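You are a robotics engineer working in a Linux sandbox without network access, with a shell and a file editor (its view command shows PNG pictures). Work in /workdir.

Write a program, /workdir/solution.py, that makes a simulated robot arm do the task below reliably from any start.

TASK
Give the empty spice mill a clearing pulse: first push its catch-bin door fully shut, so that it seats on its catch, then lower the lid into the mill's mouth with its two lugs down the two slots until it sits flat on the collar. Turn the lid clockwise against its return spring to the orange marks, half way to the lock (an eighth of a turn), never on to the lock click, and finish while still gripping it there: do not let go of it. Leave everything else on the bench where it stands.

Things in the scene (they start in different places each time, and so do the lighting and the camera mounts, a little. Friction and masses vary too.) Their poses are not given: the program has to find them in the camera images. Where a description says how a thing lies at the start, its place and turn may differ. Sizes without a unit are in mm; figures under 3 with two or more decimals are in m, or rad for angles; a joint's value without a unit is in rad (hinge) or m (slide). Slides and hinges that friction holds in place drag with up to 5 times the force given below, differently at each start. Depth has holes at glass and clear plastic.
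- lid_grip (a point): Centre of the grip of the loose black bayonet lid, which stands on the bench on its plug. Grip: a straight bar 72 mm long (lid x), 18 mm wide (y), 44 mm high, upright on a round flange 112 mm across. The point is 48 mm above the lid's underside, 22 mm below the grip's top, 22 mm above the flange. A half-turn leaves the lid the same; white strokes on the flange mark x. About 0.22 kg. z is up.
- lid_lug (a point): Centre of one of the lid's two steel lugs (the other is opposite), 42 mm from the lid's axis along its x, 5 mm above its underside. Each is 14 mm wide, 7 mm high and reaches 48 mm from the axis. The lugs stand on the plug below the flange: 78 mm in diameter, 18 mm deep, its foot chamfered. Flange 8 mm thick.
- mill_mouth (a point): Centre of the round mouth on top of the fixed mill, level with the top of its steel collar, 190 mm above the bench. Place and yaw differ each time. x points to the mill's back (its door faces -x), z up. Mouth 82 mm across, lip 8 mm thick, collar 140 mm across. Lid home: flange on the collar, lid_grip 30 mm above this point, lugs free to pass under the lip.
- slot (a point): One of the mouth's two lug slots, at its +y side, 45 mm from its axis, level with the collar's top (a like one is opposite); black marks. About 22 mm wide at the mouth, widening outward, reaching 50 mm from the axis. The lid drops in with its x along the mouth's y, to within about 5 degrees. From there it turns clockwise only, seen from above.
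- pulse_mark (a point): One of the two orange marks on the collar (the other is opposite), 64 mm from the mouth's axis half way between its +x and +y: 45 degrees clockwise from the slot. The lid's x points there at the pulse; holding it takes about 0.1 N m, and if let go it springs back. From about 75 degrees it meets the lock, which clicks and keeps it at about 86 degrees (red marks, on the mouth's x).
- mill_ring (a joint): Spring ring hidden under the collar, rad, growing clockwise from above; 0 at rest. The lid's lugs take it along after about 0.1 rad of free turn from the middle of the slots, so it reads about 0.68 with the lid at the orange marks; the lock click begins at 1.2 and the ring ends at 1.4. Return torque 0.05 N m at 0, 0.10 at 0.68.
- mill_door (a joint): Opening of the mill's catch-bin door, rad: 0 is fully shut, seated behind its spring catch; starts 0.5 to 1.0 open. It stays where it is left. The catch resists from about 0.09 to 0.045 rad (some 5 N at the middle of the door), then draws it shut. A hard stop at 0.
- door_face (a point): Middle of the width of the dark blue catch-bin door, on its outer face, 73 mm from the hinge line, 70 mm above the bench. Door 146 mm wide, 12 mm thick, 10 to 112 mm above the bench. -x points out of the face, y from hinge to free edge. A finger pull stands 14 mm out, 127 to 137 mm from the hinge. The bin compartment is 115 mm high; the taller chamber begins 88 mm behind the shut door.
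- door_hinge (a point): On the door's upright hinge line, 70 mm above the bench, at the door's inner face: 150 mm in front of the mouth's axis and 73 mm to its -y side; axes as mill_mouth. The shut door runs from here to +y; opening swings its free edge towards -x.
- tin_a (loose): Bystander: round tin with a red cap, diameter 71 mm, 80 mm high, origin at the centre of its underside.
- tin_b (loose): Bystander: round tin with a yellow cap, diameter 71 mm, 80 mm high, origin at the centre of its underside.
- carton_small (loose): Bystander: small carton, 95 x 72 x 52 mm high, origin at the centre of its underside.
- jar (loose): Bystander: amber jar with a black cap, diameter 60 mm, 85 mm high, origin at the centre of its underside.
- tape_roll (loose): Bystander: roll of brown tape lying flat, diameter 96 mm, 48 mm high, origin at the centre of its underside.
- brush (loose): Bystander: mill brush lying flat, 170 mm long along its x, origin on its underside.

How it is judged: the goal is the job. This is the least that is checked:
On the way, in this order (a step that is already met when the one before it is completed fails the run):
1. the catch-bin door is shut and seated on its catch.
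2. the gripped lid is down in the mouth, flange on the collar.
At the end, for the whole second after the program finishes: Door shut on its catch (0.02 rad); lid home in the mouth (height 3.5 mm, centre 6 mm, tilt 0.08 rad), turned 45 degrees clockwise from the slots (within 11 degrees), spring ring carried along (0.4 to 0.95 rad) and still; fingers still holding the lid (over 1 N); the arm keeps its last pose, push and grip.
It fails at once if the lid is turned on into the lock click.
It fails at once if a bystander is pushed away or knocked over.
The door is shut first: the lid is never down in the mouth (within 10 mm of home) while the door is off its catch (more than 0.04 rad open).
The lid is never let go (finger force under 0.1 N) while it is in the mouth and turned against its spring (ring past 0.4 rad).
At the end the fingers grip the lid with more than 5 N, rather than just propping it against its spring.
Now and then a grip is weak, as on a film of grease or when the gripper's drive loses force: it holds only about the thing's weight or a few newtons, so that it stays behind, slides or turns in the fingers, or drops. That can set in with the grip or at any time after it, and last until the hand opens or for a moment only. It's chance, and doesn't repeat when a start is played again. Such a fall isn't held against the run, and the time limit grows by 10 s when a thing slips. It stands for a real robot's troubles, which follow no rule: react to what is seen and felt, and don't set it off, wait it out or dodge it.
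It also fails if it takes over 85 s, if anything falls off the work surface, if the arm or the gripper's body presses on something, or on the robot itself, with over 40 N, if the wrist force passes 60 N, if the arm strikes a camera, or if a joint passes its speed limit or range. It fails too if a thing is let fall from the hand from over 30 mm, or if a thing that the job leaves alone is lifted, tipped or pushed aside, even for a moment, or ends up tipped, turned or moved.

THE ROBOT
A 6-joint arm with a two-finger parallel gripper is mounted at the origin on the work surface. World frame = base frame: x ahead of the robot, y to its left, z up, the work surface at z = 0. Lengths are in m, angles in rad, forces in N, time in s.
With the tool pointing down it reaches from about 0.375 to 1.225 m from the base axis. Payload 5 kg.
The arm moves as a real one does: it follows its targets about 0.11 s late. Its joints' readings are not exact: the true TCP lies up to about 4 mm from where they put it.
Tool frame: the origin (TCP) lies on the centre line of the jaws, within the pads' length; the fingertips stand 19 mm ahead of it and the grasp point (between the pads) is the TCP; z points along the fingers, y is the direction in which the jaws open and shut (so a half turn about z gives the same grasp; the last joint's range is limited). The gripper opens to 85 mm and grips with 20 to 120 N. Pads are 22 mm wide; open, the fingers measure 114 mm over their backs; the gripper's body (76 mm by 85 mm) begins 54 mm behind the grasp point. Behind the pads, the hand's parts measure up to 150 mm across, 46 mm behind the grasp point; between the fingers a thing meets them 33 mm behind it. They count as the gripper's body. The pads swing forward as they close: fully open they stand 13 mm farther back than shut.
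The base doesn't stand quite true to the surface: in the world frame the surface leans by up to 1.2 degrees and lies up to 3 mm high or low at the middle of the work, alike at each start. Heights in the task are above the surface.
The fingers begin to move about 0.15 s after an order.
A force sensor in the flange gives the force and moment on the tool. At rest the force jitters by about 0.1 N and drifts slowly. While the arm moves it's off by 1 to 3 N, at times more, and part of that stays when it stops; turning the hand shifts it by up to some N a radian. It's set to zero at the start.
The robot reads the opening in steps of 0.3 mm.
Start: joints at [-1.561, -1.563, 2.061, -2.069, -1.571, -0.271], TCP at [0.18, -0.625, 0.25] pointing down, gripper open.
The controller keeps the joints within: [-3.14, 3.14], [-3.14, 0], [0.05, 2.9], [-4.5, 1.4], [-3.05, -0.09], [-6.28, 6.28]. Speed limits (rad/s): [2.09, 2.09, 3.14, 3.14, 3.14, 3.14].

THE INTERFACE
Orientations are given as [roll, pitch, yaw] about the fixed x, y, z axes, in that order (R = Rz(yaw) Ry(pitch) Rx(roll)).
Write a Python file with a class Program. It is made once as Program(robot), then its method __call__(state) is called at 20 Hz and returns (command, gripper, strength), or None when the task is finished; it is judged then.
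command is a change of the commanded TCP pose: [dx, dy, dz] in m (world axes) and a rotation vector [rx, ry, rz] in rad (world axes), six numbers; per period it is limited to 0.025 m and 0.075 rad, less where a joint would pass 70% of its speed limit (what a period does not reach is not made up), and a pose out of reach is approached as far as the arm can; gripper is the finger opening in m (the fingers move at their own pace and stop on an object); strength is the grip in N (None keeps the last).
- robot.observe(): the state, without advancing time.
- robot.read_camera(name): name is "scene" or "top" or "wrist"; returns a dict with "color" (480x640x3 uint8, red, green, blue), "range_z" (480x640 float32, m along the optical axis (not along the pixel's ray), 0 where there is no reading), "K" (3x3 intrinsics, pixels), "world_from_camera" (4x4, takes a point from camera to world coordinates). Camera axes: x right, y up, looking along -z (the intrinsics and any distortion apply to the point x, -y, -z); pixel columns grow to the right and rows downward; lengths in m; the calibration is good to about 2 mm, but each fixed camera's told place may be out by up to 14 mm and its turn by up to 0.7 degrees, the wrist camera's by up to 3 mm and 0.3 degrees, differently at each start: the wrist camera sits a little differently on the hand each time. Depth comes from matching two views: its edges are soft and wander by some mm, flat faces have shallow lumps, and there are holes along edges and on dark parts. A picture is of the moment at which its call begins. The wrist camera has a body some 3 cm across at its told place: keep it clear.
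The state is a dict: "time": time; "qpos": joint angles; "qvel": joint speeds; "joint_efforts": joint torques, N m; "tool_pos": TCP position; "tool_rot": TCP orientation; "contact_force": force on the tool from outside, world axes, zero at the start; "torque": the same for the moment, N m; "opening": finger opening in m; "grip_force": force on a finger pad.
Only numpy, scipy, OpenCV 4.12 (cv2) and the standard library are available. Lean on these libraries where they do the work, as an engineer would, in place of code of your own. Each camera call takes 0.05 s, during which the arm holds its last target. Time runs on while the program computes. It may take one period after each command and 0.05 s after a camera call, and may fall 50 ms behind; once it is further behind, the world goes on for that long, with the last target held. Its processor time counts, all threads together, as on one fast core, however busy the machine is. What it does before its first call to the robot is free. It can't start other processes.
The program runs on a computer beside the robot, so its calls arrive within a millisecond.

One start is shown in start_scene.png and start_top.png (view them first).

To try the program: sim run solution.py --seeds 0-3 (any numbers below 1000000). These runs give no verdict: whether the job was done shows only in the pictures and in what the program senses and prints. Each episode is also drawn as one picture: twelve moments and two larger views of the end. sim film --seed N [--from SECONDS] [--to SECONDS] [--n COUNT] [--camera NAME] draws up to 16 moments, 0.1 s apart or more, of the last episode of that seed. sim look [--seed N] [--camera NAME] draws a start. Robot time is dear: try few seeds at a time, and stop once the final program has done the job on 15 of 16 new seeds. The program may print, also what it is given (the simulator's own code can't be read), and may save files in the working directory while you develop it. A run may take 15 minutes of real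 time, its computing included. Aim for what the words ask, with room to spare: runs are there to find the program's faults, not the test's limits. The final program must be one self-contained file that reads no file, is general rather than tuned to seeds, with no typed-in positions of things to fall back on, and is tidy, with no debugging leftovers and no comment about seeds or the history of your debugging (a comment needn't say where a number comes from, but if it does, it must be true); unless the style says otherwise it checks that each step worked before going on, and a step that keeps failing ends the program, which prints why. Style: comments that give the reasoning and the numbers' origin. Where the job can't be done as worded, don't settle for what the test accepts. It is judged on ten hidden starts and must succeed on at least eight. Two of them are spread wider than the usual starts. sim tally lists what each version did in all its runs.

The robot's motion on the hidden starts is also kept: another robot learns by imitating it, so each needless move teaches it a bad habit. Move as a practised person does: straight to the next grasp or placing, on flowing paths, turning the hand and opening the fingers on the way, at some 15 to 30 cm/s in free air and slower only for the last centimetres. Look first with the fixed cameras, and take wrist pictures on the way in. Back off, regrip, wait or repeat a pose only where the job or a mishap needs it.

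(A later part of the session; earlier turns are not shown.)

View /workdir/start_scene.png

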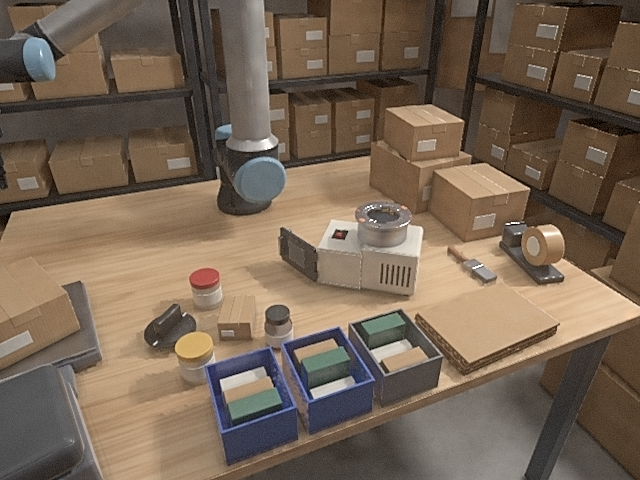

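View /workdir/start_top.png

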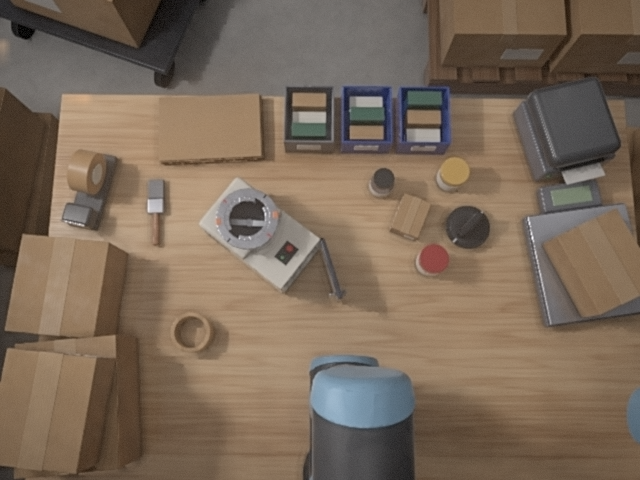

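View /workdir/pics/a.png

```text
0 [0.6025 0.2434] 0.83 0.47 [ 0.5372 -0.0898 -0.      1.4339  0.0054  0.0005] 0.036 0.030 0.003
1 [0.6051 0.2439] 0.83 0.62 [ 0.5375 -0.0888  0.0001  1.4407  0.0001  0.002 ] 0.026 0.028 0.003
2 [0.6209 0.2502] 0.83 0.74 [ 0.5368 -0.0891  0.0001  1.4301  0.0011  0.0027] 0.027 0.033 0.003
3 [0.6066 0.2404] 0.81 0.92 [ 0.5356 -0.089   0.0001 -1.7341 -0.0014  0.0002] 0.027 0.031 0.003
4 [0.6056 0.2405] 0.81 0.86 None 0.027 0.007 0.003
5 [0.6056 0.2405] 0.81 0.85 None 0.027 0.007 0.003
6 [0.6056 0.2403] 0.81 0.83 None 0.027 0.007 0.003
7 [0.6228 0.25  ] 0.83 0.89 [ 0.5357 -0.0891 -0.      1.4026  0.0023 -0.006 ] 0.027 0.030 0.003
8 [0.6117 0.2437] 0.81 0.83 [ 0.5363 -0.0894  0.      1.4095  0.0002 -0.0022] 0.027 0.030 0.003
9 [0.5963 0.2396] 0.83 0.63 [ 0.5374 -0.0892  0.0001  1.4241 -0.0003 -0.0013] 0.027 0.028 0.003
10 [0.6031 0.2447] 0.85 0.45 [ 0.5378 -0.0893  0.      1.4304 -0.0003  0.0022] 0.027 0.028 0.003
11 [0.6008 0.2437] 0.85 0.42 [ 0.5375 -0.0895  0.      1.4225  0.0008 -0.0019] 0.027 0.029 0.003
12 [0.6025 0.2429] 0.83 0.66 [ 0.5369 -0.0881 -0.0001  1.4222 -0.001  -0.0023] 0.026 0.030 0.003
13 [0.6121 0.2455] 0.81 0.81 [ 0.5374 -0.0886 -0.0001  1.4366  0.0018 -0.0027] 0.026 0.029 0.003
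14 [0.6092 0.2429] 0.81 0.92 [ 0.5365 -0.0882 -0.      1.4222 -0.001  -0.0016] 0.026 0.033 0.003
15 [0.6087 0.2434] 0.81 0.56 [ 0.5373 -0.0889 -0.      1.4524  0.003   0.0001] 0.026 0.031 0.003
16 [0.6127 0.2558] 0.91 0.69 None 0.026 0.038 0.007
    [0.6073 0.2428 0.1895 1.1763 0.     0.    ] [[0.1, -0.1], [-0.1, 0.1]]
17 [0.6067 0.2474] 0.85 0.74 [ 0.535  -0.088  -0.0001  1.4239  0.0056  0.0005] 0.026 0.033 0.007
    [0.6064 0.2425 0.1897 1.1796 0.     0.    ] [[-0.0, -0.1], [-0.1, 0.1], [0.1, 0.1]]
18 [0.6057 0.2463] 0.83 0.77 [ 0.5348 -0.0873 -0.0001  1.4272  0.0002  0.0012] 0.026 0.028 0.007
    [0.606  0.2426 0.1898 1.1774 0.     0.    ] [[-0.1, -0.2], [-0.1, -0.1], [0.1, 0.1], [0.1, 0.1], [-0.0, 0.1]]
19 [0.6052 0.2459] 0.83 0.83 [ 0.5348 -0.0886 -0.      1.4333  0.0074  0.0049] 0.026 0.031 0.007
    [0.6055 0.2425 0.1899 1.177  0.     0.    ] [[-0.1, -0.1], [-0.1, -0.1], [-0.0, 0.2], [-0.0, -0.1], [-0.0, 0.0], [0.3, 0.0]]
20 [0.6055 0.2461] 0.83 0.68 None 0.026 0.007 0.007
    [0.6052 0.2425 0.1899 1.1771 0.     0.    ] [[-0.1, -0.1], [-0.1, -0.1], [0.0, 0.2], [-0.0, 0.0], [0.3, -0.0]]
21 [0.6055 0.2454] 0.83 0.69 None 0.026 0.007 0.007
    [0.6052 0.2425 0.1899 1.1773 0.     0.    ] [[-0.1, -0.1], [-0.1, -0.0], [-0.0, 0.2], [-0.0, 0.0], [0.3, -0.0]]
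seed 0: ran (17.94 s, 0.09 s of it while the program computed)
  peaks (forces smoothed over 0.04 s; joint_speed as a share of its limit): {'wrist_N': 27.77, 'joint_speed': 0.53}
  printed:
    [0.6046 0.2323 0.19   0.7475 0.     0.    ] 0.91 [ 0.4513 -0.1336  0.      2.6431  0.      0.    ]
    door [0.6051 0.2387 0.19   0.7475 0.     0.    ] 0.9500000000000001 0.8140589569160998
    angle 0.10714963801767224
    shut [0.5905 0.2338 0.19   0.7475 0.     0.    ] 0.0 0.9907407407407407
    lid [ 0.4483 -0.1343  0.0004  2.5573 -0.006  -0.0042]
    held [ 0.0002 -0.0014 -0.0567  0.      0.      0.0019]
    2 [180, -90] [0.593  0.2363 0.1881 0.7548] [-0.     -0.0014 -0.0565  0.      0.      0.0104]
    3 [0, 45, 90] [0.5925 0.2356 0.1881 0.7568] [ 0.0001 -0.0014 -0.0568  0.      0.      0.005 ]
    3 [0, 45, 90] [0.5924 0.2357 0.1879 0.7567] [ 0.0001 -0.0014 -0.0567  0.      0.      0.0045]
    3 [0, 45, 90] [0.5923 0.2357 0.1879 0.7578] [ 0.     -0.0014 -0.0566  0.      0.      0.0083]
    2 [45, 90] [0.5924 0.2357 0.188  0.7571] [ 0.     -0.0014 -0.0566  0.      0.      0.0094]
    1 [90] [0.5925 0.2361 0.1882 0.7591] [ 0.     -0.0014 -0.0566  0.      0.      0.0083]
    z -0.02100000000000002 -0.018426314864096738
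    held [ 0.0121 -0.0015 -0.0581  0.      0.     -0.0134] -0.018064466692770037
    held [ 0.0114 -0.001  -0.0581  0.      0.     -0.0178]
    data/run_1799224172952992652.pkl t=16.6
seed 0 drawn, picture: /workdir/pics/film_20_0.png
1 run
 3.54 door [ 467.4    4.8  151.0] [  5.5   4.8 -19.9] 42.8 F [-11.7 -13.7  -1.4] M [-4.9  4.4  1.7] o 0.0 g 0.0
 3.59 door [ 469.3    6.4  144.3] [  4.7   4.9 -18.5] 42.8 F [-12.6 -12.8  -0.1] M [-4.9  4.2  1.6] o 0.0 g 0.0
 3.64 door [ 471.1    7.9  138.0] [  3.6   5.3 -16.8] 42.8 F [-12.9 -13.8  -1.5] M [-5.1  4.2  1.7] o 0.0 g 0.0
 3.69 door [ 472.5    9.5  132.1] [  2.4   5.9 -14.7] 42.8 F [-12.2 -14.1  -0.0] M [-5.2  4.2  1.7] o 0.0 g 0.0
 3.74 door [ 473.6   11.2  126.7] [  1.1   6.8 -12.3] 42.8 F [-12.5 -14.2  -0.4] M [-5.2  4.1  1.7] o 0.0 g 0.0
 3.79 door [ 474.3   13.2  122.1] [-0.5  8.0 -9.5] 42.8 F [-11.9 -14.4   0.1] M [-5.4  3.9  1.7] o 0.0 g 0.0
 3.84 door [ 474.5   15.5  118.3] [-2.2  9.5 -6.3] 42.8 F [-11.6 -13.8  -0.1] M [-5.5  4.0  1.7] o 0.0 g 0.0
 3.89 push [ 474.2   18.2  115.4] [-5.3 11.3 -3.4] 42.8 F [-11.5 -13.8  -1.2] M [-5.6  3.7  1.7] o 0.0 g 0.0
 3.94 push [ 473.3   21.4  113.6] [-7.5 12.9 -1.6] 42.8 F [-12.0 -13.4  -1.6] M [-5.7  3.4  1.7] o 0.0 g 0.0
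 3.99 push [ 471.4   25.1  112.6] [-8.5 14.0 -0.6] 42.8 F [-11.8 -12.9   0.3] M [-5.6  3.7  1.7] o 0.0 g 0.0
 4.04 push [ 468.8   29.4  112.2] [-8.4 14.8 -0.2] 42.8 F [-11.9 -13.8   0.4] M [-5.5  4.1  1.7] o 0.0 g 0.0
 4.09 push [ 466.0   34.1  112.0] [-7.9 15.4 -0.0] 42.8 F [-11.9 -14.1  -0.0] M [-5.2  4.4  1.7] o 0.0 g 0.0
 4.14 push [ 463.3   38.9  112.0] [-7.1 15.9 -0.0] 42.8 F [-12.3 -15.3  -0.7] M [-5.3  4.4  1.7] o 0.0 g 0.0
 4.19 push [ 460.8   44.0  112.0] [-6.1 16.3  0.0] 42.8 F [-11.8 -14.8  -0.0] M [-5.3  4.4  1.7] o 0.0 g 0.0
 4.24 push [ 458.7   49.1  112.1] [-5.3 16.7 -0.1] 42.8 F [-12.2 -14.5   0.8] M [-5.4  4.7  1.7] o -0.0 g 0.0
 4.29 push [ 456.8   54.5  112.0] [-4.2 17.0 -0.0] 42.8 F [-10.0 -16.8  -1.3] M [-14.8  -3.9   1.1] o -0.0 g 1.8
 4.34 push [ 455.2   59.9  112.0] [-3.2 17.2 -0.0] 42.8 F [-12.1 -15.2  -1.2] M [-8.3  2.1  1.6] o -0.0 g 0.6
 4.39 push [ 454.0   65.4  112.1] [-2.1 17.4 -0.1] 42.8 F [-12.0 -14.8  -0.7] M [-10.2   1.3   1.5] o -0.0 g 0.8
 4.44 push [ 453.0   70.9  112.1] [-1.1 17.5 -0.1] 42.8 F [-11.4 -15.5  -0.2] M [-9.2  2.3  1.7] o -0.0 g 0.6
 4.49 push [ 452.5   76.6  112.1] [-0.0 17.1 -0.1] 42.8 F [-11.9 -13.9  -0.6] M [-7.7  3.3  1.7] o -0.0 g 0.3
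 4.54 push [ 452.2   82.2  112.1] [ 0.8 16.1 -0.1] 42.8 F [-11.5 -13.9  -0.7] M [-8.4  3.2  1.6] o -0.0 g 0.5
 4.59 push [ 452.3   87.7  112.0] [ 1.5 14.6 -0.0] 42.8 F [-11.5 -14.4  -1.0] M [-7.4  3.7  1.6] o -0.0 g 0.3
 4.64 push [ 452.7   92.8  112.0] [ 1.9 13.0 -0.0] 42.8 F [-11.3 -14.4  -0.3] M [-7.4  3.8  1.6] o -0.0 g 0.3
 4.69 push [ 453.2   97.4  112.0] [ 2.2 11.4 -0.0] 42.8 F [-12.7 -15.1   0.2] M [-7.1  3.9  1.7] o -0.0 g 0.3
 4.74 push [ 453.9  101.4  112.0] [ 2.3  9.9 -0.0] 42.8 F [-12.2 -14.8   0.1] M [-7.0  4.0  1.7] o -0.0 g 0.3
 4.79 push [ 454.6  105.0  112.0] [ 2.3  8.6 -0.0] 42.8 F [-12.6 -14.5  -0.5] M [-6.9  4.2  1.7] o -0.0 g 0.3
 4.84 push [ 455.4  108.1  112.0] [ 2.3  7.5 -0.0] 42.8 F [-12.3 -14.2  -0.0] M [-6.9  4.2  1.7] o -0.0 g 0.3
 4.89 push [ 456.1  110.8  112.1] [ 2.2  6.5 -0.1] 42.8 F [-12.1 -14.3  -0.2] M [-6.8  4.2  1.7] o -0.0 g 0.3
 4.94 push [ 456.9  113.1  112.0] [ 2.0  5.6 -0.0] 42.8 F [-11.8 -13.9   0.3] M [-6.8  4.3  1.8] o -0.0 g 0.2
 4.99 push [ 457.5  115.0  112.0] [ 1.9  5.0 -0.0] 42.8 F [-11.7 -19.6  -0.5] M [-21.9   4.1   1.4] o -0.0 g 2.3
 5.04 push [ 458.3  116.7  112.0] [ 1.7  4.5 -0.0] 42.8 F [-12.6 -19.1  -0.7] M [-18.3   4.0   1.5] o -0.0 g 1.7
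 5.09 push [ 458.9  118.3  112.0] [ 1.5  3.9 -0.0] 42.8 F [-12.6 -15.9  -0.7] M [-12.0   4.4   1.6] o -0.0 g 0.9
 5.14 push [ 459.4  119.7  112.0] [ 1.4  3.4 -0.0] 42.8 F [-13.3 -14.6  -1.3] M [-6.7  4.4  1.8] o -0.0 g 0.2
 5.19 push [ 459.9  120.9  112.0] [ 1.4  3.1 -0.0] 42.8 F [-12.8 -14.5  -0.1] M [-5.2  4.4  1.8] o -0.0 g 0.0
 5.24 push [ 460.3  121.9  112.0] [ 1.4  3.0 -0.0] 42.8 F [-12.5 -14.2   0.1] M [-5.3  4.4  1.8] o 0.0 g 0.0
 5.29 back [ 460.7  122.8  112.0] [ 0.3  1.7  0.3] 42.8 F [-19.1 -25.5   3.5] M [-37.2  22.8   1.8] o 0.0 g 6.4
 5.34 back [ 460.9  123.2  111.9] [-1.6  0.5  1.2] 42.8 F [-28.7 -37.3  12.7] M [-70.0  49.2   1.9] o 0.0 g 14.0
 5.39 back [ 460.7  123.3  112.0] [-4.1 -1.2  2.5] 42.8 F [-21.6 -38.3   3.4] M [-75.1  29.5   0.9] o 0.0 g 12.0
 5.44 back [ 460.1  123.2  112.4] [-6.8 -3.2  4.0] 42.8 F [-13.1 -18.1  -2.2] M [-18.5   5.8   1.6] o -0.0 g 1.9
 5.49 back [ 458.6  122.9  113.4] [-9.0 -5.7  5.4] 42.8 F [-11.4 -13.4   0.1] M [-4.4  3.4  1.6] o -0.0 g 0.0
 5.54 back [ 456.2  121.6  114.8] [-10.4  -7.6   6.7] 42.8 F [-11.5 -12.9  -0.3] M [-4.5  3.6  1.6] o 0.0 g 0.0
 5.59 back [ 453.1  119.6  116.6] [-11.0  -9.4   8.0] 42.8 F [-12.9 -12.2  -0.2] M [-4.5  3.9  1.7] o 0.0 g 0.0
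 5.64 back [ 449.7  117.0  118.9] [-10.9 -11.0   9.3] 42.8 F [-12.7 -12.7  -0.7] M [-4.5  4.1  1.7] o 0.0 g 0.0
 5.69 back [ 446.0  113.8  121.6] [-10.0 -12.7  10.4] 42.8 F [-11.8 -12.7   0.5] M [-4.6  4.3  1.7] o 0.0 g 0.0
 5.74 tolid [ 442.5  110.1  124.7] [ -8.7 -14.1  11.3] 42.8 F [-11.5 -13.2   0.5] M [-4.5  4.6  1.7] o 0.0 g 0.0
 5.84 tolid [ 437.6  103.1  130.4] [ -5.6 -12.4   9.4] 42.8 F [-11.3 -13.2  -0.9] M [-4.4  4.3  1.7] o 0.0 g 0.0
 5.89 tolid [ 435.8   99.9  132.9] [ -5.4 -14.6  10.6] 42.9 F [-12.2 -13.5   0.0] M [-4.2  4.2  1.7] o 0.0 g 0.0
 5.94 tolid [ 434.0   95.6  136.1] [ -4.9 -15.9  11.0] 43.2 F [-11.1 -12.5  -0.2] M [-4.5  4.3  1.7] o 0.0 g 0.0
 5.99 tolid [ 432.3   90.7  139.6] [ -4.3 -16.7  11.0] 43.9 F [-11.0 -11.7  -0.1] M [-4.6  4.4  1.7] o 6.0 g 0.0
 6.04 tolid [ 430.7   85.5  143.2] [ -3.7 -17.3  10.7] 44.8 F [-11.3 -13.5   0.4] M [-4.9  4.4  1.7] o 13.3 g 0.0
 6.09 tolid [ 429.4   80.0  146.7] [ -3.0 -17.7  10.3] 46.1 F [-11.5 -12.8  -0.4] M [-5.0  4.4  1.7] o 20.7 g 0.0
 6.14 tolid [ 428.3   74.4  150.2] [ -2.3 -18.0   9.9] 47.6 F [-12.9 -13.3   0.3] M [-5.1  4.4  1.7] o 28.3 g 0.0
 6.19 tolid [ 427.4   68.6  153.5] [ -1.7 -18.3   9.5] 49.5 F [-12.3 -15.0   0.0] M [-5.4  4.3  1.7] o 35.6 g 0.0
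 6.24 tolid [ 426.8   62.7  156.7] [ -1.0 -18.6   9.0] 51.7 F [-13.1 -14.4   0.1] M [-5.3  4.3  1.8] o 43.2 g 0.0
 6.29 tolid [ 426.3   56.8  159.8] [ -0.4 -18.8   8.6] 54.1 F [-13.1 -16.3   0.7] M [-5.4  4.2  1.8] o 50.6 g 0.0
 6.34 tolid [ 426.1   50.7  162.7] [  0.1 -19.0   8.1] 56.8 F [-12.1 -15.8   0.3] M [-5.7  4.0  1.8] o 54.9 g 0.0
 6.39 tolid [ 426.0   44.6  165.4] [  0.6 -19.1   7.6] 59.7 F [-11.3 -16.2  -0.5] M [-5.9  4.0  1.8] o 54.9 g 0.0
 6.44 tolid [ 426.1   38.4  168.0] [  1.1 -19.3   7.1] 62.9 F [-11.5 -16.0  -1.3] M [-6.0  3.9  1.9] o 54.9 g 0.0
 6.49 tolid [ 426.4   32.2  170.4] [  1.6 -19.3   6.5] 66.2 F [-11.8 -16.6  -1.8] M [-6.1  3.8  1.9] o 54.9 g 0.0
 6.54 tolid [ 426.8   26.0  172.7] [  2.0 -19.4   6.0] 69.6 F [-11.3 -18.4  -0.1] M [-6.3  3.6  1.9] o 54.9 g 0.0
 6.59 tolid [ 427.4   19.7  174.8] [  2.3 -19.4   5.4] 73.2 F [-10.1 -18.3  -1.4] M [-6.5  3.4  2.0] o 54.9 g 0.0
 6.64 tolid [ 428.1   13.4  176.7] [  2.7 -19.3   4.8] 77.0 F [ -8.3 -18.7   0.1] M [-6.6  3.2  2.0] o 54.9 g 0.0
 6.69 tolid [ 429.0    7.2  178.4] [  3.0 -19.3   4.2] 80.8 F [ -5.8 -18.4   0.7] M [-6.8  3.0  2.0] o 54.9 g 0.0
 6.74 tolid [ 429.9    0.9  179.9] [  3.2 -19.2   3.6] 84.7 F [ -8.0 -19.2   0.4] M [-7.0  3.0  2.1] o 54.9 g 0.0
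 6.79 tolid [430.9  -5.3 181.2] [  3.5 -19.0   3.0] 88.7 F [ -7.3 -20.1  -0.6] M [-7.1  2.7  2.0] o 54.9 g 0.0
 6.84 tolid [432.0 -11.5 182.4] [  3.6 -18.8   2.3] 92.7 F [ -5.7 -20.3   0.9] M [-7.2  2.4  2.0] o 54.9 g 0.0
 6.89 tolid [433.2 -17.7 183.3] [  3.8 -18.6   1.6] 96.8 F [ -5.6 -20.7   2.0] M [-7.3  2.2  2.1] o 54.9 g 0.0
 6.94 tolid [434.4 -23.7 184.0] [  3.9 -18.3   0.9] 100.8 F [ -5.1 -19.9   0.6] M [-7.5  1.9  2.0] o 54.9 g 0.0
 6.99 tolid [435.7 -29.7 184.5] [  4.0 -18.0   0.2] 104.9 F [ -3.6 -20.7   0.6] M [-7.5  1.6  2.0] o 54.9 g 0.0
 7.04 tolid [437.0 -35.7 184.8] [  4.0 -17.7  -0.5] 108.9 F [ -3.6 -21.1   0.8] M [-7.6  1.4  2.0] o 54.9 g 0.0
 7.09 tolid [438.3 -41.5 184.8] [  4.0 -17.3  -1.2] 112.8 F [ -3.7 -19.8   0.9] M [-7.5  1.2  1.9] o 54.9 g 0.0
 7.14 tolid [439.6 -47.2 184.6] [  4.0 -16.9  -2.0] 116.7 F [ -2.5 -19.9   2.0] M [-7.6  0.9  1.9] o 54.9 g 0.0
 7.19 tolid [440.9 -52.8 184.2] [  3.9 -16.5  -2.7] 120.4 F [ -1.5 -20.1   1.4] M [-7.6  0.5  1.8] o 54.9 g 0.0
 7.24 tolid [442.3 -58.3 183.5] [  3.8 -16.0  -3.5] 124.0 F [ -0.3 -19.8  -1.1] M [-7.5  0.2  1.8] o 54.9 g 0.0
 7.29 tolid [443.5 -63.6 182.6] [  3.6 -15.5  -4.3] 127.5 F [ -1.1 -20.6  -0.7] M [-7.7  0.2  1.8] o 54.9 g 0.0
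 7.34 tolid [444.8 -68.7 181.4] [  3.4 -15.0  -5.1] 130.9 F [  2.2 -21.1   0.4] M [-7.7 -0.0  1.7] o 54.9 g 0.0
 7.39 tolid [446.0 -73.7 180.0] [  3.2 -14.4  -6.0] 134.0 F [  0.5 -19.5   2.2] M [-7.5 -0.3  1.7] o 54.9 g 0.0
 7.44 tolid [447.1 -78.5 178.3] [  2.9 -13.7  -6.8] 137.0 F [  0.7 -18.5  -0.5] M [-7.5 -0.6  1.7] o 54.9 g 0.0
 7.49 tolid [448.2 -83.2 176.3] [  2.6 -13.1  -7.7] 139.7 F [  1.8 -19.1   1.5] M [-7.3 -0.6  1.6] o 54.9 g 0.0
 7.54 tolid [449.1 -87.6 174.1] [  2.3 -12.4  -8.6] 142.2 F [  2.9 -18.4  -0.1] M [-7.4 -0.9  1.6] o 54.9 g 0.0
 7.59 tolid [450.0 -91.8 171.5] [  1.9 -11.7  -9.4] 144.4 F [  2.9 -19.5  -0.2] M [-7.3 -0.9  1.6] o 54.9 g 0.0
 7.64 tolid [450.7 -95.8 168.7] [  1.5 -10.9 -10.4] 146.3 F [  2.9 -19.6  -0.1] M [-7.2 -1.2  1.6] o 54.9 g 0.0
 7.69 tolid [451.3 -99.5 165.6] [  1.0 -10.1 -11.3] 148.0 F [  2.9 -18.6   0.8] M [-7.2 -1.2  1.6] o 54.9 g 0.0
 7.74 tolid [ 451.8 -103.0  162.2] [  0.5  -9.2 -12.2] 149.3 F [  3.3 -18.5   0.6] M [-7.2 -1.2  1.5] o 54.9 g 0.0
 7.79 tolid [ 452.2 -106.2  158.5] [  0.1  -8.4 -13.4] 150.3 F [  4.0 -18.3   0.5] M [-7.2 -1.3  1.5] o 54.9 g 0.0
 7.89 tolid [ 452.3 -110.9  151.8] [ -0.2  -6.1 -12.1] 151.2 F [  4.5 -18.2   0.9] M [-6.9 -1.2  1.5] o 54.9 g 0.0
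 7.94 tolid [ 452.4 -112.7  148.8] [ -0.5  -6.4 -15.1] 151.3 F [  3.7 -18.2   1.6] M [-6.8 -1.3  1.5] o 54.9 g 0.0
 7.99 tolid [ 452.4 -114.7  144.7] [ -0.8  -6.3 -17.4] 151.3 F [  2.9 -19.6   0.7] M [-6.9 -1.4  1.5] o 54.9 g 0.0
 8.04 tolid [ 452.2 -116.9  139.6] [ -0.9  -6.0 -19.0] 151.2 F [  3.7 -18.5   0.3] M [-6.9 -1.4  1.6] o 54.9 g 0.0
 8.09 tolid [ 452.0 -118.9  133.8] [ -0.9  -5.7 -20.1] 151.0 F [  3.6 -18.3   1.2] M [-7.0 -1.2  1.5] o 54.9 g 0.0
 8.14 tolid [ 451.8 -120.9  127.6] [ -1.0  -5.3 -20.8] 150.8 F [  3.0 -19.6   0.8] M [-7.1 -1.2  1.5] o 54.9 g 0.0
 8.19 tolid [ 451.5 -122.7  121.0] [ -1.1  -4.9 -21.2] 150.5 F [  3.7 -18.2   1.0] M [-7.2 -1.2  1.5] o 54.9 g 0.0
 8.24 tolid [ 451.2 -124.5  114.2] [ -1.1  -4.4 -21.2] 150.2 F [  4.0 -19.1   1.0] M [-7.3 -1.2  1.6] o 54.9 g 0.0
 8.29 tolid [ 450.9 -126.0  107.4] [ -1.1  -4.0 -20.8] 149.8 F [  4.7 -19.2  -0.3] M [-7.3 -1.2  1.6] o 54.9 g 0.0
 8.34 tolid [ 450.6 -127.5  100.5] [ -1.1  -3.6 -20.1] 149.4 F [  3.1 -20.0   1.7] M [-7.2 -1.1  1.5] o 54.9 g 0.0
 8.39 tolid [ 450.2 -128.8   93.8] [ -1.0  -3.2 -19.1] 149.0 F [  3.5 -19.7   1.1] M [-7.2 -1.1  1.6] o 54.9 g 0.0
 8.44 tolid [ 449.9 -129.9   87.3] [ -1.0  -2.8 -17.8] 148.6 F [  2.6 -19.9   0.1] M [-7.2 -1.1  1.6] o 54.9 g 0.0
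 8.49 tolid [ 449.6 -130.9   81.2] [ -0.9  -2.3 -16.1] 148.2 F [  3.3 -19.1   0.5] M [-7.2 -1.1  1.5] o 54.9 g 0.0
 8.54 tolid [ 449.3 -131.8   75.5] [ -0.7  -2.0 -14.0] 147.8 F [  3.7 -19.3  -0.4] M [-7.2 -1.1  1.6] o 54.9 g 0.0
< truncated lines 149-168 >
...59.1
 9.59 lift [ 448.1 -134.2   84.7] [ 0.2 -0.1 29.1] 146.5 F [  4.8 -19.9  -2.6] M [-7.1 -1.1  1.7] o 17.1 g 59.1
 9.64 lift [ 448.1 -134.3   93.4] [ 0.1 -0.1 31.1] 146.5 F [  5.2 -21.1  -2.7] M [-7.3 -1.1  1.6] o 17.1 g 59.1
 9.69 lift [ 448.2 -134.3  102.9] [ 0.1 -0.0 32.5] 146.5 F [  4.0 -19.6  -3.4] M [-7.3 -1.1  1.7] o 17.1 g 59.1
 9.74 lift [ 448.2 -134.3  113.0] [ 0.0 -0.0 33.4] 146.5 F [  3.0 -19.6  -3.2] M [-7.1 -1.1  1.5] o 17.1 g 59.1
 9.79 carry [ 448.3 -134.4  123.5] [  0.4   0.7  33.6] 146.5 F [  2.6 -18.7  -2.9] M [-7.2 -1.1  1.6] o 17.1 g 59.1
 9.89 carry [ 448.7 -134.6  141.5] [  1.4   2.8  25.8] 146.5 F [  2.2 -20.2  -3.1] M [-8.2 -1.4  1.6] o 17.1 g 59.1
 9.94 carry [ 448.6 -134.0  148.5] [  3.6   5.3  28.6] 146.5 F [  2.4 -18.9  -5.2] M [-7.8 -0.2  1.6] o 17.1 g 59.1
 9.99 carry [ 449.1 -132.9  157.0] [  5.9   8.4  29.3] 146.4 F [  1.4 -18.3  -4.5] M [-8.2 -0.1  1.6] o 17.1 g 59.1
10.04 carry [ 450.5 -131.1  166.3] [  8.1  11.7  28.7] 146.3 F [  2.6 -19.1  -3.4] M [-8.5 -0.3  1.7] o 17.1 g 59.1
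10.09 carry [ 452.6 -128.2  175.8] [ 10.1  15.0  27.5] 146.1 F [  3.3 -20.4  -2.4] M [-8.5 -0.3  1.7] o 17.1 g 59.1
10.14 carry [ 455.4 -124.2  185.0] [ 12.0  18.1  26.1] 145.8 F [  2.8 -19.4  -3.9] M [-8.5 -0.3  1.6] o 17.1 g 59.1
10.19 carry [ 458.9 -119.1  193.7] [ 13.7  20.9  24.6] 145.5 F [  2.0 -18.6  -1.9] M [-8.5 -0.3  1.6] o 17.1 g 59.1
10.24 carry [ 462.9 -113.1  202.0] [ 15.3  23.5  23.2] 145.1 F [  0.5 -18.9  -1.5] M [-8.3 -0.3  1.6] o 17.1 g 59.1
10.29 carry [ 467.6 -106.2  209.9] [ 16.7  26.0  21.8] 144.6 F [  2.3 -21.3  -1.9] M [-8.2 -0.3  1.6] o 17.1 g 59.1
10.34 carry [472.7 -98.5 217.2] [ 17.9  28.2  20.5] 144.1 F [  2.1 -21.3  -3.5] M [-8.3 -0.3  1.6] o 17.1 g 59.1
10.39 carry [478.2 -90.0 224.2] [ 18.9  30.1  19.2] 143.6 F [  2.5 -20.0  -3.3] M [-8.1 -0.4  1.7] o 17.1 g 59.1
10.44 carry [484.2 -80.8 230.7] [ 19.7  31.9  17.9] 143.0 F [  1.5 -18.6  -2.1] M [-8.1 -0.4  1.7] o 17.1 g 59.1
10.49 carry [490.4 -70.9 236.7] [ 20.4  33.5  16.7] 142.4 F [  2.7 -22.1  -2.5] M [-8.1 -0.4  1.6] o 17.1 g 59.1
10.54 carry [496.9 -60.6 242.4] [ 20.8  34.8  15.4] 141.7 F [  4.0 -21.4  -1.5] M [-8.1 -0.5  1.7] o 17.1 g 59.1
10.59 carry [503.6 -49.7 247.7] [ 21.1  35.9  14.2] 141.1 F [  2.3 -20.4  -1.5] M [-7.9 -0.6  1.7] o 17.1 g 59.1
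10.64 carry [510.5 -38.4 252.6] [ 21.2  36.8  13.1] 140.4 F [  2.8 -23.4  -2.3] M [-8.1 -0.6  1.7] o 17.1 g 59.1
10.69 carry [517.4 -26.8 257.1] [ 21.0  37.5  12.0] 139.7 F [  3.6 -21.5  -0.3] M [-7.8 -0.7  1.6] o 17.1 g 59.1
10.74 carry [524.3 -14.9 261.2] [ 20.7  38.0  10.9] 139.0 F [  2.8 -22.2  -1.5] M [-7.8 -0.6  1.7] o 17.1 g 59.1
10.79 carry [531.1  -2.8 265.0] [ 20.2  38.2   9.8] 138.4 F [ -0.9 -23.0  -1.7] M [-7.8 -0.6  1.7] o 17.1 g 59.0
10.84 carry [ 537.9    9.4  268.4] [ 19.6  38.2   8.8] 137.7 F [  1.3 -21.9  -3.9] M [-7.7 -0.6  1.7] o 17.1 g 59.0
10.89 carry [ 544.4   21.7  271.5] [ 18.7  38.1   7.8] 137.1 F [  2.7 -21.8  -2.3] M [-7.7 -0.8  1.6] o 17.1 g 59.0
10.94 carry [ 550.8   34.0  274.3] [ 17.6  37.6   6.9] 136.5 F [  2.4 -21.8  -2.9] M [-7.6 -0.7  1.7] o 17.1 g 59.0
10.99 carry [ 556.8   46.2  276.7] [ 16.4  37.0   6.0] 135.9 F [  1.2 -20.8  -2.8] M [-7.5 -0.8  1.8] o 17.1 g 59.0
11.04 carry [ 562.5   58.3  278.9] [ 14.9  36.2   5.1] 135.3 F [  2.3 -21.5  -1.6] M [-7.5 -0.8  1.8] o 17.1 g 59.0
11.09 carry [ 567.7   70.2  280.7] [ 13.3  35.1   4.3] 134.8 F [  1.9 -22.3  -2.6] M [-7.4 -0.8  1.8] o 17.1 g 59.0
11.14 carry [ 572.5   81.8  282.3] [ 11.5  33.8   3.5] 134.3 F [ -0.3 -20.7  -1.8] M [-7.3 -0.8  1.7] o 17.1 g 59.0
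11.19 carry [ 576.7   93.0  283.6] [  9.5  32.3   2.8] 133.9 F [ -0.1 -19.6  -3.1] M [-7.2 -1.0  1.7] o 17.1 g 59.0
11.24 carry [ 580.3  103.8  284.6] [  7.3  30.6   2.0] 133.6 F [  1.2 -19.7  -2.5] M [-7.3 -0.9  1.8] o 17.1 g 59.0
11.29 carry [ 583.3  114.1  285.4] [  4.9  28.7   1.3] 133.3 F [  0.4 -21.2  -2.3] M [-7.2 -0.9  1.7] o 17.1 g 59.0
11.34 near [ 585.5  123.9  286.0] [  2.9  26.8   0.6] 133.1 F [  1.0 -20.1  -2.8] M [-7.0 -1.0  1.7] o 17.1 g 59.0
11.44 near [ 587.6  138.7  286.5] [ 0.9 19.7 -0.5] 132.9 F [  1.1 -22.1  -3.8] M [-8.1 -0.6  1.8] o 17.1 g 59.0
11.49 near [ 588.0  144.2  286.4] [ 0.7 21.5 -1.3] 132.9 F [  0.6 -21.2  -4.1] M [-9.0 -0.3  1.8] o 17.1 g 59.0
11.54 near [ 588.3  150.8  286.2] [ 0.7 22.1 -2.2] 132.8 F [  1.1 -22.3  -3.5] M [-8.3 -0.4  1.8] o 17.1 g 59.0
11.59 near [ 588.5  157.9  285.6] [ 0.7 21.9 -3.1] 132.8 F [  0.4 -20.5  -1.7] M [-7.8 -0.2  1.7] o 17.1 g 59.0
11.69 near [ 588.7  169.5  284.2] [ 0.7 16.7 -3.2] 132.9 F [  0.5 -22.2  -1.3] M [-8.3 -0.1  1.8] o 17.1 g 59.0
11.74 near [ 588.9  174.3  283.4] [ 0.7 18.2 -4.2] 132.9 F [  1.4 -23.3  -2.0] M [-8.9 -0.2  1.8] o 17.1 g 59.0
11.79 near [ 589.1  179.8  282.2] [ 0.7 18.5 -4.9] 132.9 F [  0.7 -21.7  -2.4] M [-8.2 -0.3  1.8] o 17.1 g 59.0
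11.84 near [ 589.3  185.8  280.7] [ 0.8 18.0 -5.4] 132.9 F [  0.3 -21.9  -2.0] M [-7.9 -0.3  1.8] o 17.1 g 59.0
11.94 near [ 589.6  195.6  277.8] [ 0.7 13.4 -4.5] 133.0 F [  1.8 -21.0  -2.5] M [-8.1 -0.1  1.7] o 17.1 g 59.0
11.99 near [ 589.8  199.4  276.6] [ 0.8 14.2 -5.3] 133.0 F [  1.1 -21.4  -2.1] M [-8.6 -0.2  1.8] o 17.1 g 59.0
12.04 near [ 590.0  203.8  275.0] [ 0.7 14.1 -5.7] 133.1 F [  0.6 -21.3  -2.5] M [-8.0 -0.2  1.9] o 17.1 g 59.0
12.09 near [ 590.2  208.4  273.2] [ 0.7 13.2 -5.8] 133.1 F [  1.8 -20.5  -2.3] M [-7.7 -0.2  1.8] o 17.1 g 59.0
12.19 near [ 590.5  215.8  269.9] [ 0.7  9.3 -4.3] 133.2 F [  0.9 -21.3  -2.5] M [-7.9 -0.1  1.8] o 17.1 g 59.0
12.24 near [ 590.7  218.5  268.7] [ 0.6  9.5 -4.7] 133.2 F [  1.1 -20.6  -2.3] M [-8.2 -0.2  1.8] o 17.1 g 59.0
12.29 near [ 590.8  221.6  267.2] [ 0.5  8.8 -4.7] 133.3 F [  0.8 -20.6  -2.4] M [-7.7 -0.2  1.7] o 17.1 g 59.0
12.34 near [ 591.0  224.6  265.5] [ 0.5  7.7 -4.2] 133.3 F [  1.1 -20.2  -2.0] M [-7.4 -0.2  1.8] o 17.1 g 59.0
12.44 near [ 591.1  229.1  262.9] [ 0.4  4.6 -2.5] 133.4 F [  0.4 -20.1  -2.1] M [-7.6 -0.2  1.8] o 17.1 g 59.0
12.49 near [ 591.2  230.6  262.1] [ 0.3  3.9 -2.3] 133.4 F [  1.1 -20.0  -1.9] M [-7.8 -0.4  1.8] o 17.1 g 59.0
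12.54 near [ 591.3  232.0  261.2] [ 0.2  2.8 -1.6] 133.4 F [  1.2 -20.2  -2.2] M [-7.5 -0.3  1.8] o 17.1 g 59.0
12.59 near [ 591.3  233.3  260.4] [ 0.2  1.6 -0.8] 133.5 F [  0.8 -20.0  -2.6] M [-7.2 -0.4  1.8] o 17.1 g 59.0
12.69 near [ 591.4  234.5  259.5] [ 0.2  0.3  0.1] 133.5 F [  0.9 -20.7  -2.4] M [-7.6 -0.3  1.8] o 17.1 g 59.0
12.74 near [ 591.4  234.7  259.4] [ 0.2  0.1  0.2] 133.5 F [  1.2 -20.8  -2.1] M [-7.7 -0.3  1.8] o 17.1 g 59.0
12.79 near [ 591.4  234.8  259.4] [ 0.2  0.1  0.2] 133.5 F [  1.2 -20.3  -2.2] M [-7.7 -0.3  1.8] o 17.1 g 59.0
12.89 down [ 591.4  234.8  259.4] [ 0.2  0.0 -0.7] 133.5 F [  1.1 -20.8  -2.2] M [-7.8 -0.3  1.8] o 17.1 g 59.0
12.94 down [ 591.4  234.8  259.3] [ 0.2  0.0 -1.6] 133.5 F [  1.1 -20.7  -2.1] M [-7.8 -0.2  1.7] o 17.1 g 59.0
12.99 down [ 591.5  234.8  259.1] [ 0.1  0.0 -2.3] 133.5 F [  1.3 -21.1  -1.6] M [-7.8 -0.3  1.8] o 17.1 g 59.0
13.04 down [ 591.5  234.8  258.4] [ 0.1  0.0 -2.7] 133.5 F [  1.4 -20.7  -1.5] M [-7.8 -0.3  1.8] o 17.1 g 59.0
13.09 down [ 591.5  234.8  257.5] [ 0.1  0.0 -2.8] 133.5 F [  1.3 -20.3  -2.1] M [-7.7 -0.3  1.8] o 17.1 g 59.0
13.14 down [ 591.5  234.8  256.6] [ 0.1  0.0 -2.9] 133.5 F [  1.4 -21.0  -1.8] M [-7.7 -0.2  1.8] o 17.1 g 59.0
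13.19 down [ 591.5  234.8  255.6] [ 0.1  0.0 -2.9] 133.5 F [  1.2 -20.2  -1.9] M [-7.8 -0.2  1.8] o 17.1 g 59.0
13.24 down [ 591.4  234.8  254.6] [ 0.1  0.0 -2.9] 133.5 F [  1.0 -20.6  -2.2] M [-7.8 -0.2  1.7] o 17.1 g 59.0
13.29 down [ 591.4  234.8  253.6] [ 0.1  0.0 -2.9] 133.5 F [  0.9 -20.7  -2.4] M [-7.8 -0.2  1.8] o 17.1 g 59.0
13.34 down [ 591.4  234.8  252.6] [ 0.1  0.0 -2.9] 133.5 F [  0.9 -20.5  -1.9] M [-7.8 -0.1  1.8] o 17.1 g 59.0
13.39 down [ 591.4  234.8  251.6] [ 0.1  0.0 -2.9] 133.5 F [  1.4 -20.6  -1.8] M [-7.7 -0.1  1.8] o 17.1 g 59.0
13.44 down [ 591.4  234.8  250.6] [ 0.1  0.0 -2.9] 133.5 F [  0.3 -19.9  -1.9] M [-7.6 -0.1  1.7] o 17.1 g 59.0
13.49 down [ 591.4  234.8  249.6] [ 0.1  0.0 -2.9] 133.5 F [  0.1 -20.1  -2.1] M [-7.7 -0.0  1.7] o 17.1 g 59.0
13.54 down [ 591.4  234.8  248.6] [ 0.1  0.0 -2.9] 133.5 F [  0.6 -20.0  -2.0] M [-7.6 -0.2  1.7] o 17.1 g 59.0
13.59 down [ 591.4  234.8  247.6] [ 0.1  0.0 -2.9] 133.5 F [  1.1 -20.5  -2.4] M [-7.7 -0.2  1.8] o 17.1 g 59.0
13.64 down [ 591.4  234.8  246.6] [ 0.1  0.0 -2.9] 133.5 F [  0.9 -20.9  -2.6] M [-7.8 -0.2  1.8] o 17.1 g 59.0
13.69 down [ 591.4  234.8  245.6] [ 0.1  0.0 -2.9] 133.5 F [  1.3 -20.1  -1.8] M [-7.6 -0.2  1.8] o 17.1 g 59.0
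13.74 down [ 591.4  234.8  244.6] [ 0.1  0.0 -2.9] 133.5 F [  1.1 -20.5  -1.9] M [-7.7 -0.2  1.7] o 17.1 g 59.0
13.79 down [ 591.4  234.8  243.6] [ 0.1  0.0 -2.9] 133.5 F [  0.7 -21.0  -1.9] M [-7.7 -0.2  1.8] o 17.1 g 59.0
13.84 down [ 591.4  234.8  242.6] [ 0.1  0.0 -2.9] 133.5 F [  0.8 -20.7  -2.0] M [-7.7 -0.2  1.8] o 17.1 g 59.0
13.89 down [ 591.4  234.8  241.6] [ 0.1  0.0 -2.9] 133.5 F [  1.0 -20.2  -2.2] M [-7.5 -0.2  1.8] o 17.1 g 59.0
13.94 down [ 591.4  234.8  240.6] [ 0.1  0.0 -2.9] 133.5 F [  0.2 -20.4  -1.9] M [-7.6  0.0  1.8] o 17.1 g 59.0
13.99 down [ 591.4  234.8  239.6] [ 0.1  0.0 -2.9] 133.5 F [  0.5 -20.4  -1.1] M [-7.6 -0.0  1.7] o 17.1 g 59.0
14.04 down [ 591.4  234.8  238.6] [ 0.1  0.0 -2.9] 133.5 F [  0.8 -19.8  -1.9] M [-7.6 -0.2  1.7] o 17.1 g 59.0
14.09 down [ 591.4  234.8  237.6] [ 0.1  0.0 -2.9] 133.5 F [  0.5 -20.3  -1.8] M [-7.7 -0.1  1.7] o 17.1 g 59.0
14.14 down [ 591.4  234.8  236.6] [ 0.1  0.0 -2.9] 133.5 F [  1.1 -20.1  -2.5] M [-7.6 -0.2  1.7] o 17.1 g 59.0
14.19 down [ 591.4  234.8  235.6] [ 0.1  0.0 -2.9] 133.5 F [  0.9 -20.7  -1.9] M [-7.7 -0.2  1.8] o 17.1 g 59.0
14.24 down [ 591.4  234.8  234.6] [ 0.1  0.0 -2.9] 133.5 F [  0.9 -20.4  -1.9] M [-7.7 -0.1  1.8] o 17.1 g 59.0
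14.29 down [ 591.4  234.8  233.6] [ 0.1  0.0 -2.9] 133.5 F [  1.1 -20.0  -1.9] M [-7.6 -0.2  1.8] o 17.1 g 59.0
14.34 down [ 591.4  234.8  232.6] [ 0.1  0.0 -2.9] 133.5 F [  0.8 -20.6  -1.9] M [-7.7 -0.3  1.7] o 17.1 g 59.0
14.39 down [ 591.4  234.8  231.6] [ 0.1  0.0 -2.9] 133.5 F [  1.0 -20.6  -2.0] M [-7.8 -0.2  1.8] o 17.1 g 59.0
14.44 down [ 591.4  234.8  230.6] [ 0.1  0.0 -2.9] 133.5 F [  1.2 -20.4  -2.5] M [-7.7 -0.2  1.8] o 17.1 g 59.0
14.49 down [ 591.4  234.8  229.6] [ 0.1  0.0 -2.9] 133.5 F [  1.2 -20.3  -1.9] M [-7.8 -0.2  1.8] o 17.1 g 59.0
14.54 down [ 591.4  234.8  228.6] [ 0.1  0.0 -2.9] 133.5 F [  1.0 -20.8  -2.0] M [-7.8 -0.1  1.8] o 17.1 g 59.0
14.59 down [ 591.4  234.8  227.6] [ 0.2  0.0 -2.9] 133.5 F [  1.1 -20.2  -2.4] M [-7.8 -0.2  1.7] o 17.1 g 59.0
14.64 down [ 591.4  234.8  226.6] [ 0.1  0.0 -2.9] 133.5 F [  0.9 -20.2   2.0] M [-7.1  1.1  1.7] o 17.1 g 59.7
14.69 seat [ 591.9  234.8  226.3] [-0.3 -0.0 -2.1] 133.5 F [ -3.5 -21.2  19.9] M [-12.5  16.9   2.0] o 17.1 g 62.0
14.74 seat [ 592.4  234.9  226.2] [-0.9 -0.1 -1.5] 133.5 F [ -5.7 -21.8  28.6] M [-13.8  24.2   2.3] o 17.1 g 63.3
14.79 seat [ 592.7  234.9  226.2] [-1.1 -0.1 -1.0] 133.5 F [ -5.2 -21.7  26.9] M [-13.8  23.4   2.2] o 17.1 g 62.9
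14.84 seat [ 592.7  234.9  226.3] [-1.1 -0.1 -0.6] 133.5 F [ -0.4 -20.9  19.1] M [-11.6  10.0   2.0] o 17.1 g 61.9
14.89 seat [ 592.6  234.9  226.4] [-1.1 -0.1 -0.3] 133.5 F [  3.2 -20.5  13.2] M [-10.0  -1.4   1.9] o 17.1 g 61.1
14.94 seat [ 592.5  234.9  226.5] [-0.9 -0.1 -0.2] 133.5 F [  2.9 -20.7   8.0] M [-8.8 -2.2  1.9] o 17.1 g 60.4
14.99 seat [ 592.3  234.8  226.5] [-0.7 -0.0 -0.1] 133.5 F [  2.7 -20.1   5.1] M [-8.4 -1.5  1.9] o 17.1 g 60.0
15.04 seat [ 592.1  234.8  226.6] [-0.5 -0.0 -0.1] 133.5 F [  1.7 -20.3   2.8] M [-8.4 -1.2  1.9] o 17.1 g 59.7
15.09 seat [ 591.9  234.8  226.6] [-0.3 -0.0 -0.1] 133.5 F [  1.6 -20.2   2.2] M [-8.3 -1.0  1.9] o 17.1 g 59.6
15.14 seat [ 591.8  234.8  226.6] [-0.2  0.0 -0.1] 133.5 F [  1.4 -20.1   1.1] M [-8.4 -0.9  1.8] o 17.1 g 59.5
15.19 seat [ 591.7  234.8  226.6] [-0.2  0.0 -0.1] 133.5 F [  1.7 -20.1   0.9] M [-8.4 -0.8  1.9] o 17.1 g 59.4
15.24 seat [ 591.7  234.8  226.6] [-0.1  0.0 -0.1] 133.5 F [  1.9 -20.3   0.8] M [-8.4 -0.8  1.9] o 17.1 g 59.4
15.29 turn [ 591.7  234.8  226.6] [-0.1  0.0 -0.1] 133.5 F [  1.3 -20.1   0.7] M [-8.4 -0.8  2.0] o 17.1 g 59.4
15.39 turn [ 591.7  234.8  226.6] [-0.1  0.0 -0.1] 133.4 F [  1.5 -20.9   0.7] M [-9.1 -0.8  2.0] o 17.1 g 59.4
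15.44 turn [ 591.7  234.8  226.6] [-0.1  0.0 -0.1] 133.2 F [  1.2 -21.1   1.0] M [-10.2  -0.1   2.1] o 17.1 g 59.4
15.49 turn [ 591.7  234.8  226.6] [-0.1  0.0 -0.1] 132.6 F [  0.8 -21.2   1.0] M [-10.2   0.1   2.2] o 17.1 g 59.4
15.54 turn [ 591.7  234.8  226.6] [-0.1  0.0 -0.1] 131.3 F [  0.7 -21.6   0.7] M [-10.3  -0.0   2.2] o 17.1 g 59.4
15.59 turn [ 591.7  234.8  226.6] [-0.1  0.0 -0.1] 129.4 F [  0.9 -21.9   0.9] M [-10.2   0.1   2.1] o 17.1 g 59.4
15.64 turn [ 591.6  234.8  226.6] [-0.1  0.0 -0.1] 126.9 F [  1.4 -21.9   0.2] M [-10.0   0.1   2.1] o 17.1 g 59.4
15.69 turn [ 591.7  234.8  226.6] [-0.1  0.0 -0.1] 123.9 F [  0.1 -21.8  -0.4] M [-10.1   0.5   2.8] o 17.1 g 59.3
15.74 turn [ 591.6  234.8  226.6] [-0.0  0.0 -0.0] 120.6 F [ -0.2 -21.8   1.1] M [-11.4   2.8   3.0] o 17.1 g 59.3
15.79 turn [ 591.6  234.8  226.5] [ 0.0  0.1  0.0] 117.0 F [ -1.7 -21.7   0.3] M [-12.3   5.1   3.2] o 17.1 g 59.4
15.84 turn [ 591.5  234.7  226.5] [ 0.1  0.1  0.0] 113.2 F [ -3.5 -21.4   0.6] M [-12.5   6.3   3.2] o 17.1 g 59.4
15.89 turn [ 591.5  234.8  226.5] [ 0.1  0.1  0.0] 109.3 F [ -4.4 -21.9   0.7] M [-11.7   7.4   3.3] o 17.1 g 59.5
15.94 turn [ 591.5  234.8  226.5] [ 0.1  0.1  0.0] 105.5 F [ -5.8 -21.2   0.9] M [-11.3   7.6   3.4] o 17.1 g 59.5
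15.99 turn [ 591.5  234.8  226.5] [ 0.1  0.0  0.0] 101.8 F [ -7.5 -21.4   1.7] M [-10.6   7.9   3.5] o 17.1 g 59.5
16.04 turn [ 591.5  234.8  226.5] [ 0.1  0.0  0.0] 98.4 F [ -6.8 -21.8   1.5] M [-9.7  7.8  3.5] o 17.1 g 59.5
16.09 turn [ 591.5  234.8  226.5] [ 0.1  0.0  0.0] 95.4 F [ -7.4 -19.9   1.5] M [-8.5  7.8  3.6] o 17.1 g 59.5
16.14 turn [ 591.5  234.8  226.5] [ 0.1 -0.0  0.0] 92.9 F [ -7.9 -19.8   1.0] M [-8.1  8.1  3.6] o 17.1 g 59.5
16.19 turn [ 591.5  234.8  226.5] [ 0.1 -0.0  0.0] 90.9 F [ -8.0 -19.8   0.9] M [-7.6  8.0  3.7] o 17.1 g 59.5
16.24 turn [ 591.5  234.8  226.5] [ 0.1 -0.0  0.0] 89.7 F [ -8.9 -19.9   1.4] M [-7.3  8.2  3.6] o 17.1 g 59.5
16.29 turn [ 591.5  234.8  226.5] [ 0.1 -0.0  0.0] 89.0 F [ -9.2 -19.8   1.4] M [-7.2  8.2  3.7] o 17.1 g 59.5
16.34 turn [ 591.5  234.8  226.5] [ 0.1 -0.0  0.0] 88.7 F [ -9.2 -19.7   1.3] M [-7.3  8.4  3.7] o 17.1 g 59.5
16.39 turn [ 591.5  234.8  226.5] [ 0.1 -0.0  0.0] 88.6 F [ -9.7 -19.6   1.7] M [-7.3  8.4  3.7] o 17.1 g 59.5
16.44 turn [ 591.5  234.8  226.5] [ 0.1 -0.0  0.0] 88.5 F [ -9.9 -19.7   1.3] M [-7.3  8.4  3.7] o 17.1 g 59.5
16.49 turn [ 591.5  234.8  226.5] [ 0.1 -0.0  0.0] 88.5 F [ -9.4 -19.6   1.4] M [-7.2  8.4  3.7] o 17.1 g 59.5
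16.54 turn [ 591.5  234.9  226.5] [ 0.1 -0.0  0.0] 88.5 F [ -9.6 -19.6   1.4] M [-7.3  8.3  3.7] o 17.1 g 59.5
16.59 turn [ 591.5  234.8  226.5] [ 0.1 -0.0  0.0] 88.5 F [ -9.5 -19.6   1.3] M [-7.3  8.3  3.6] o 17.1 g 59.5
```

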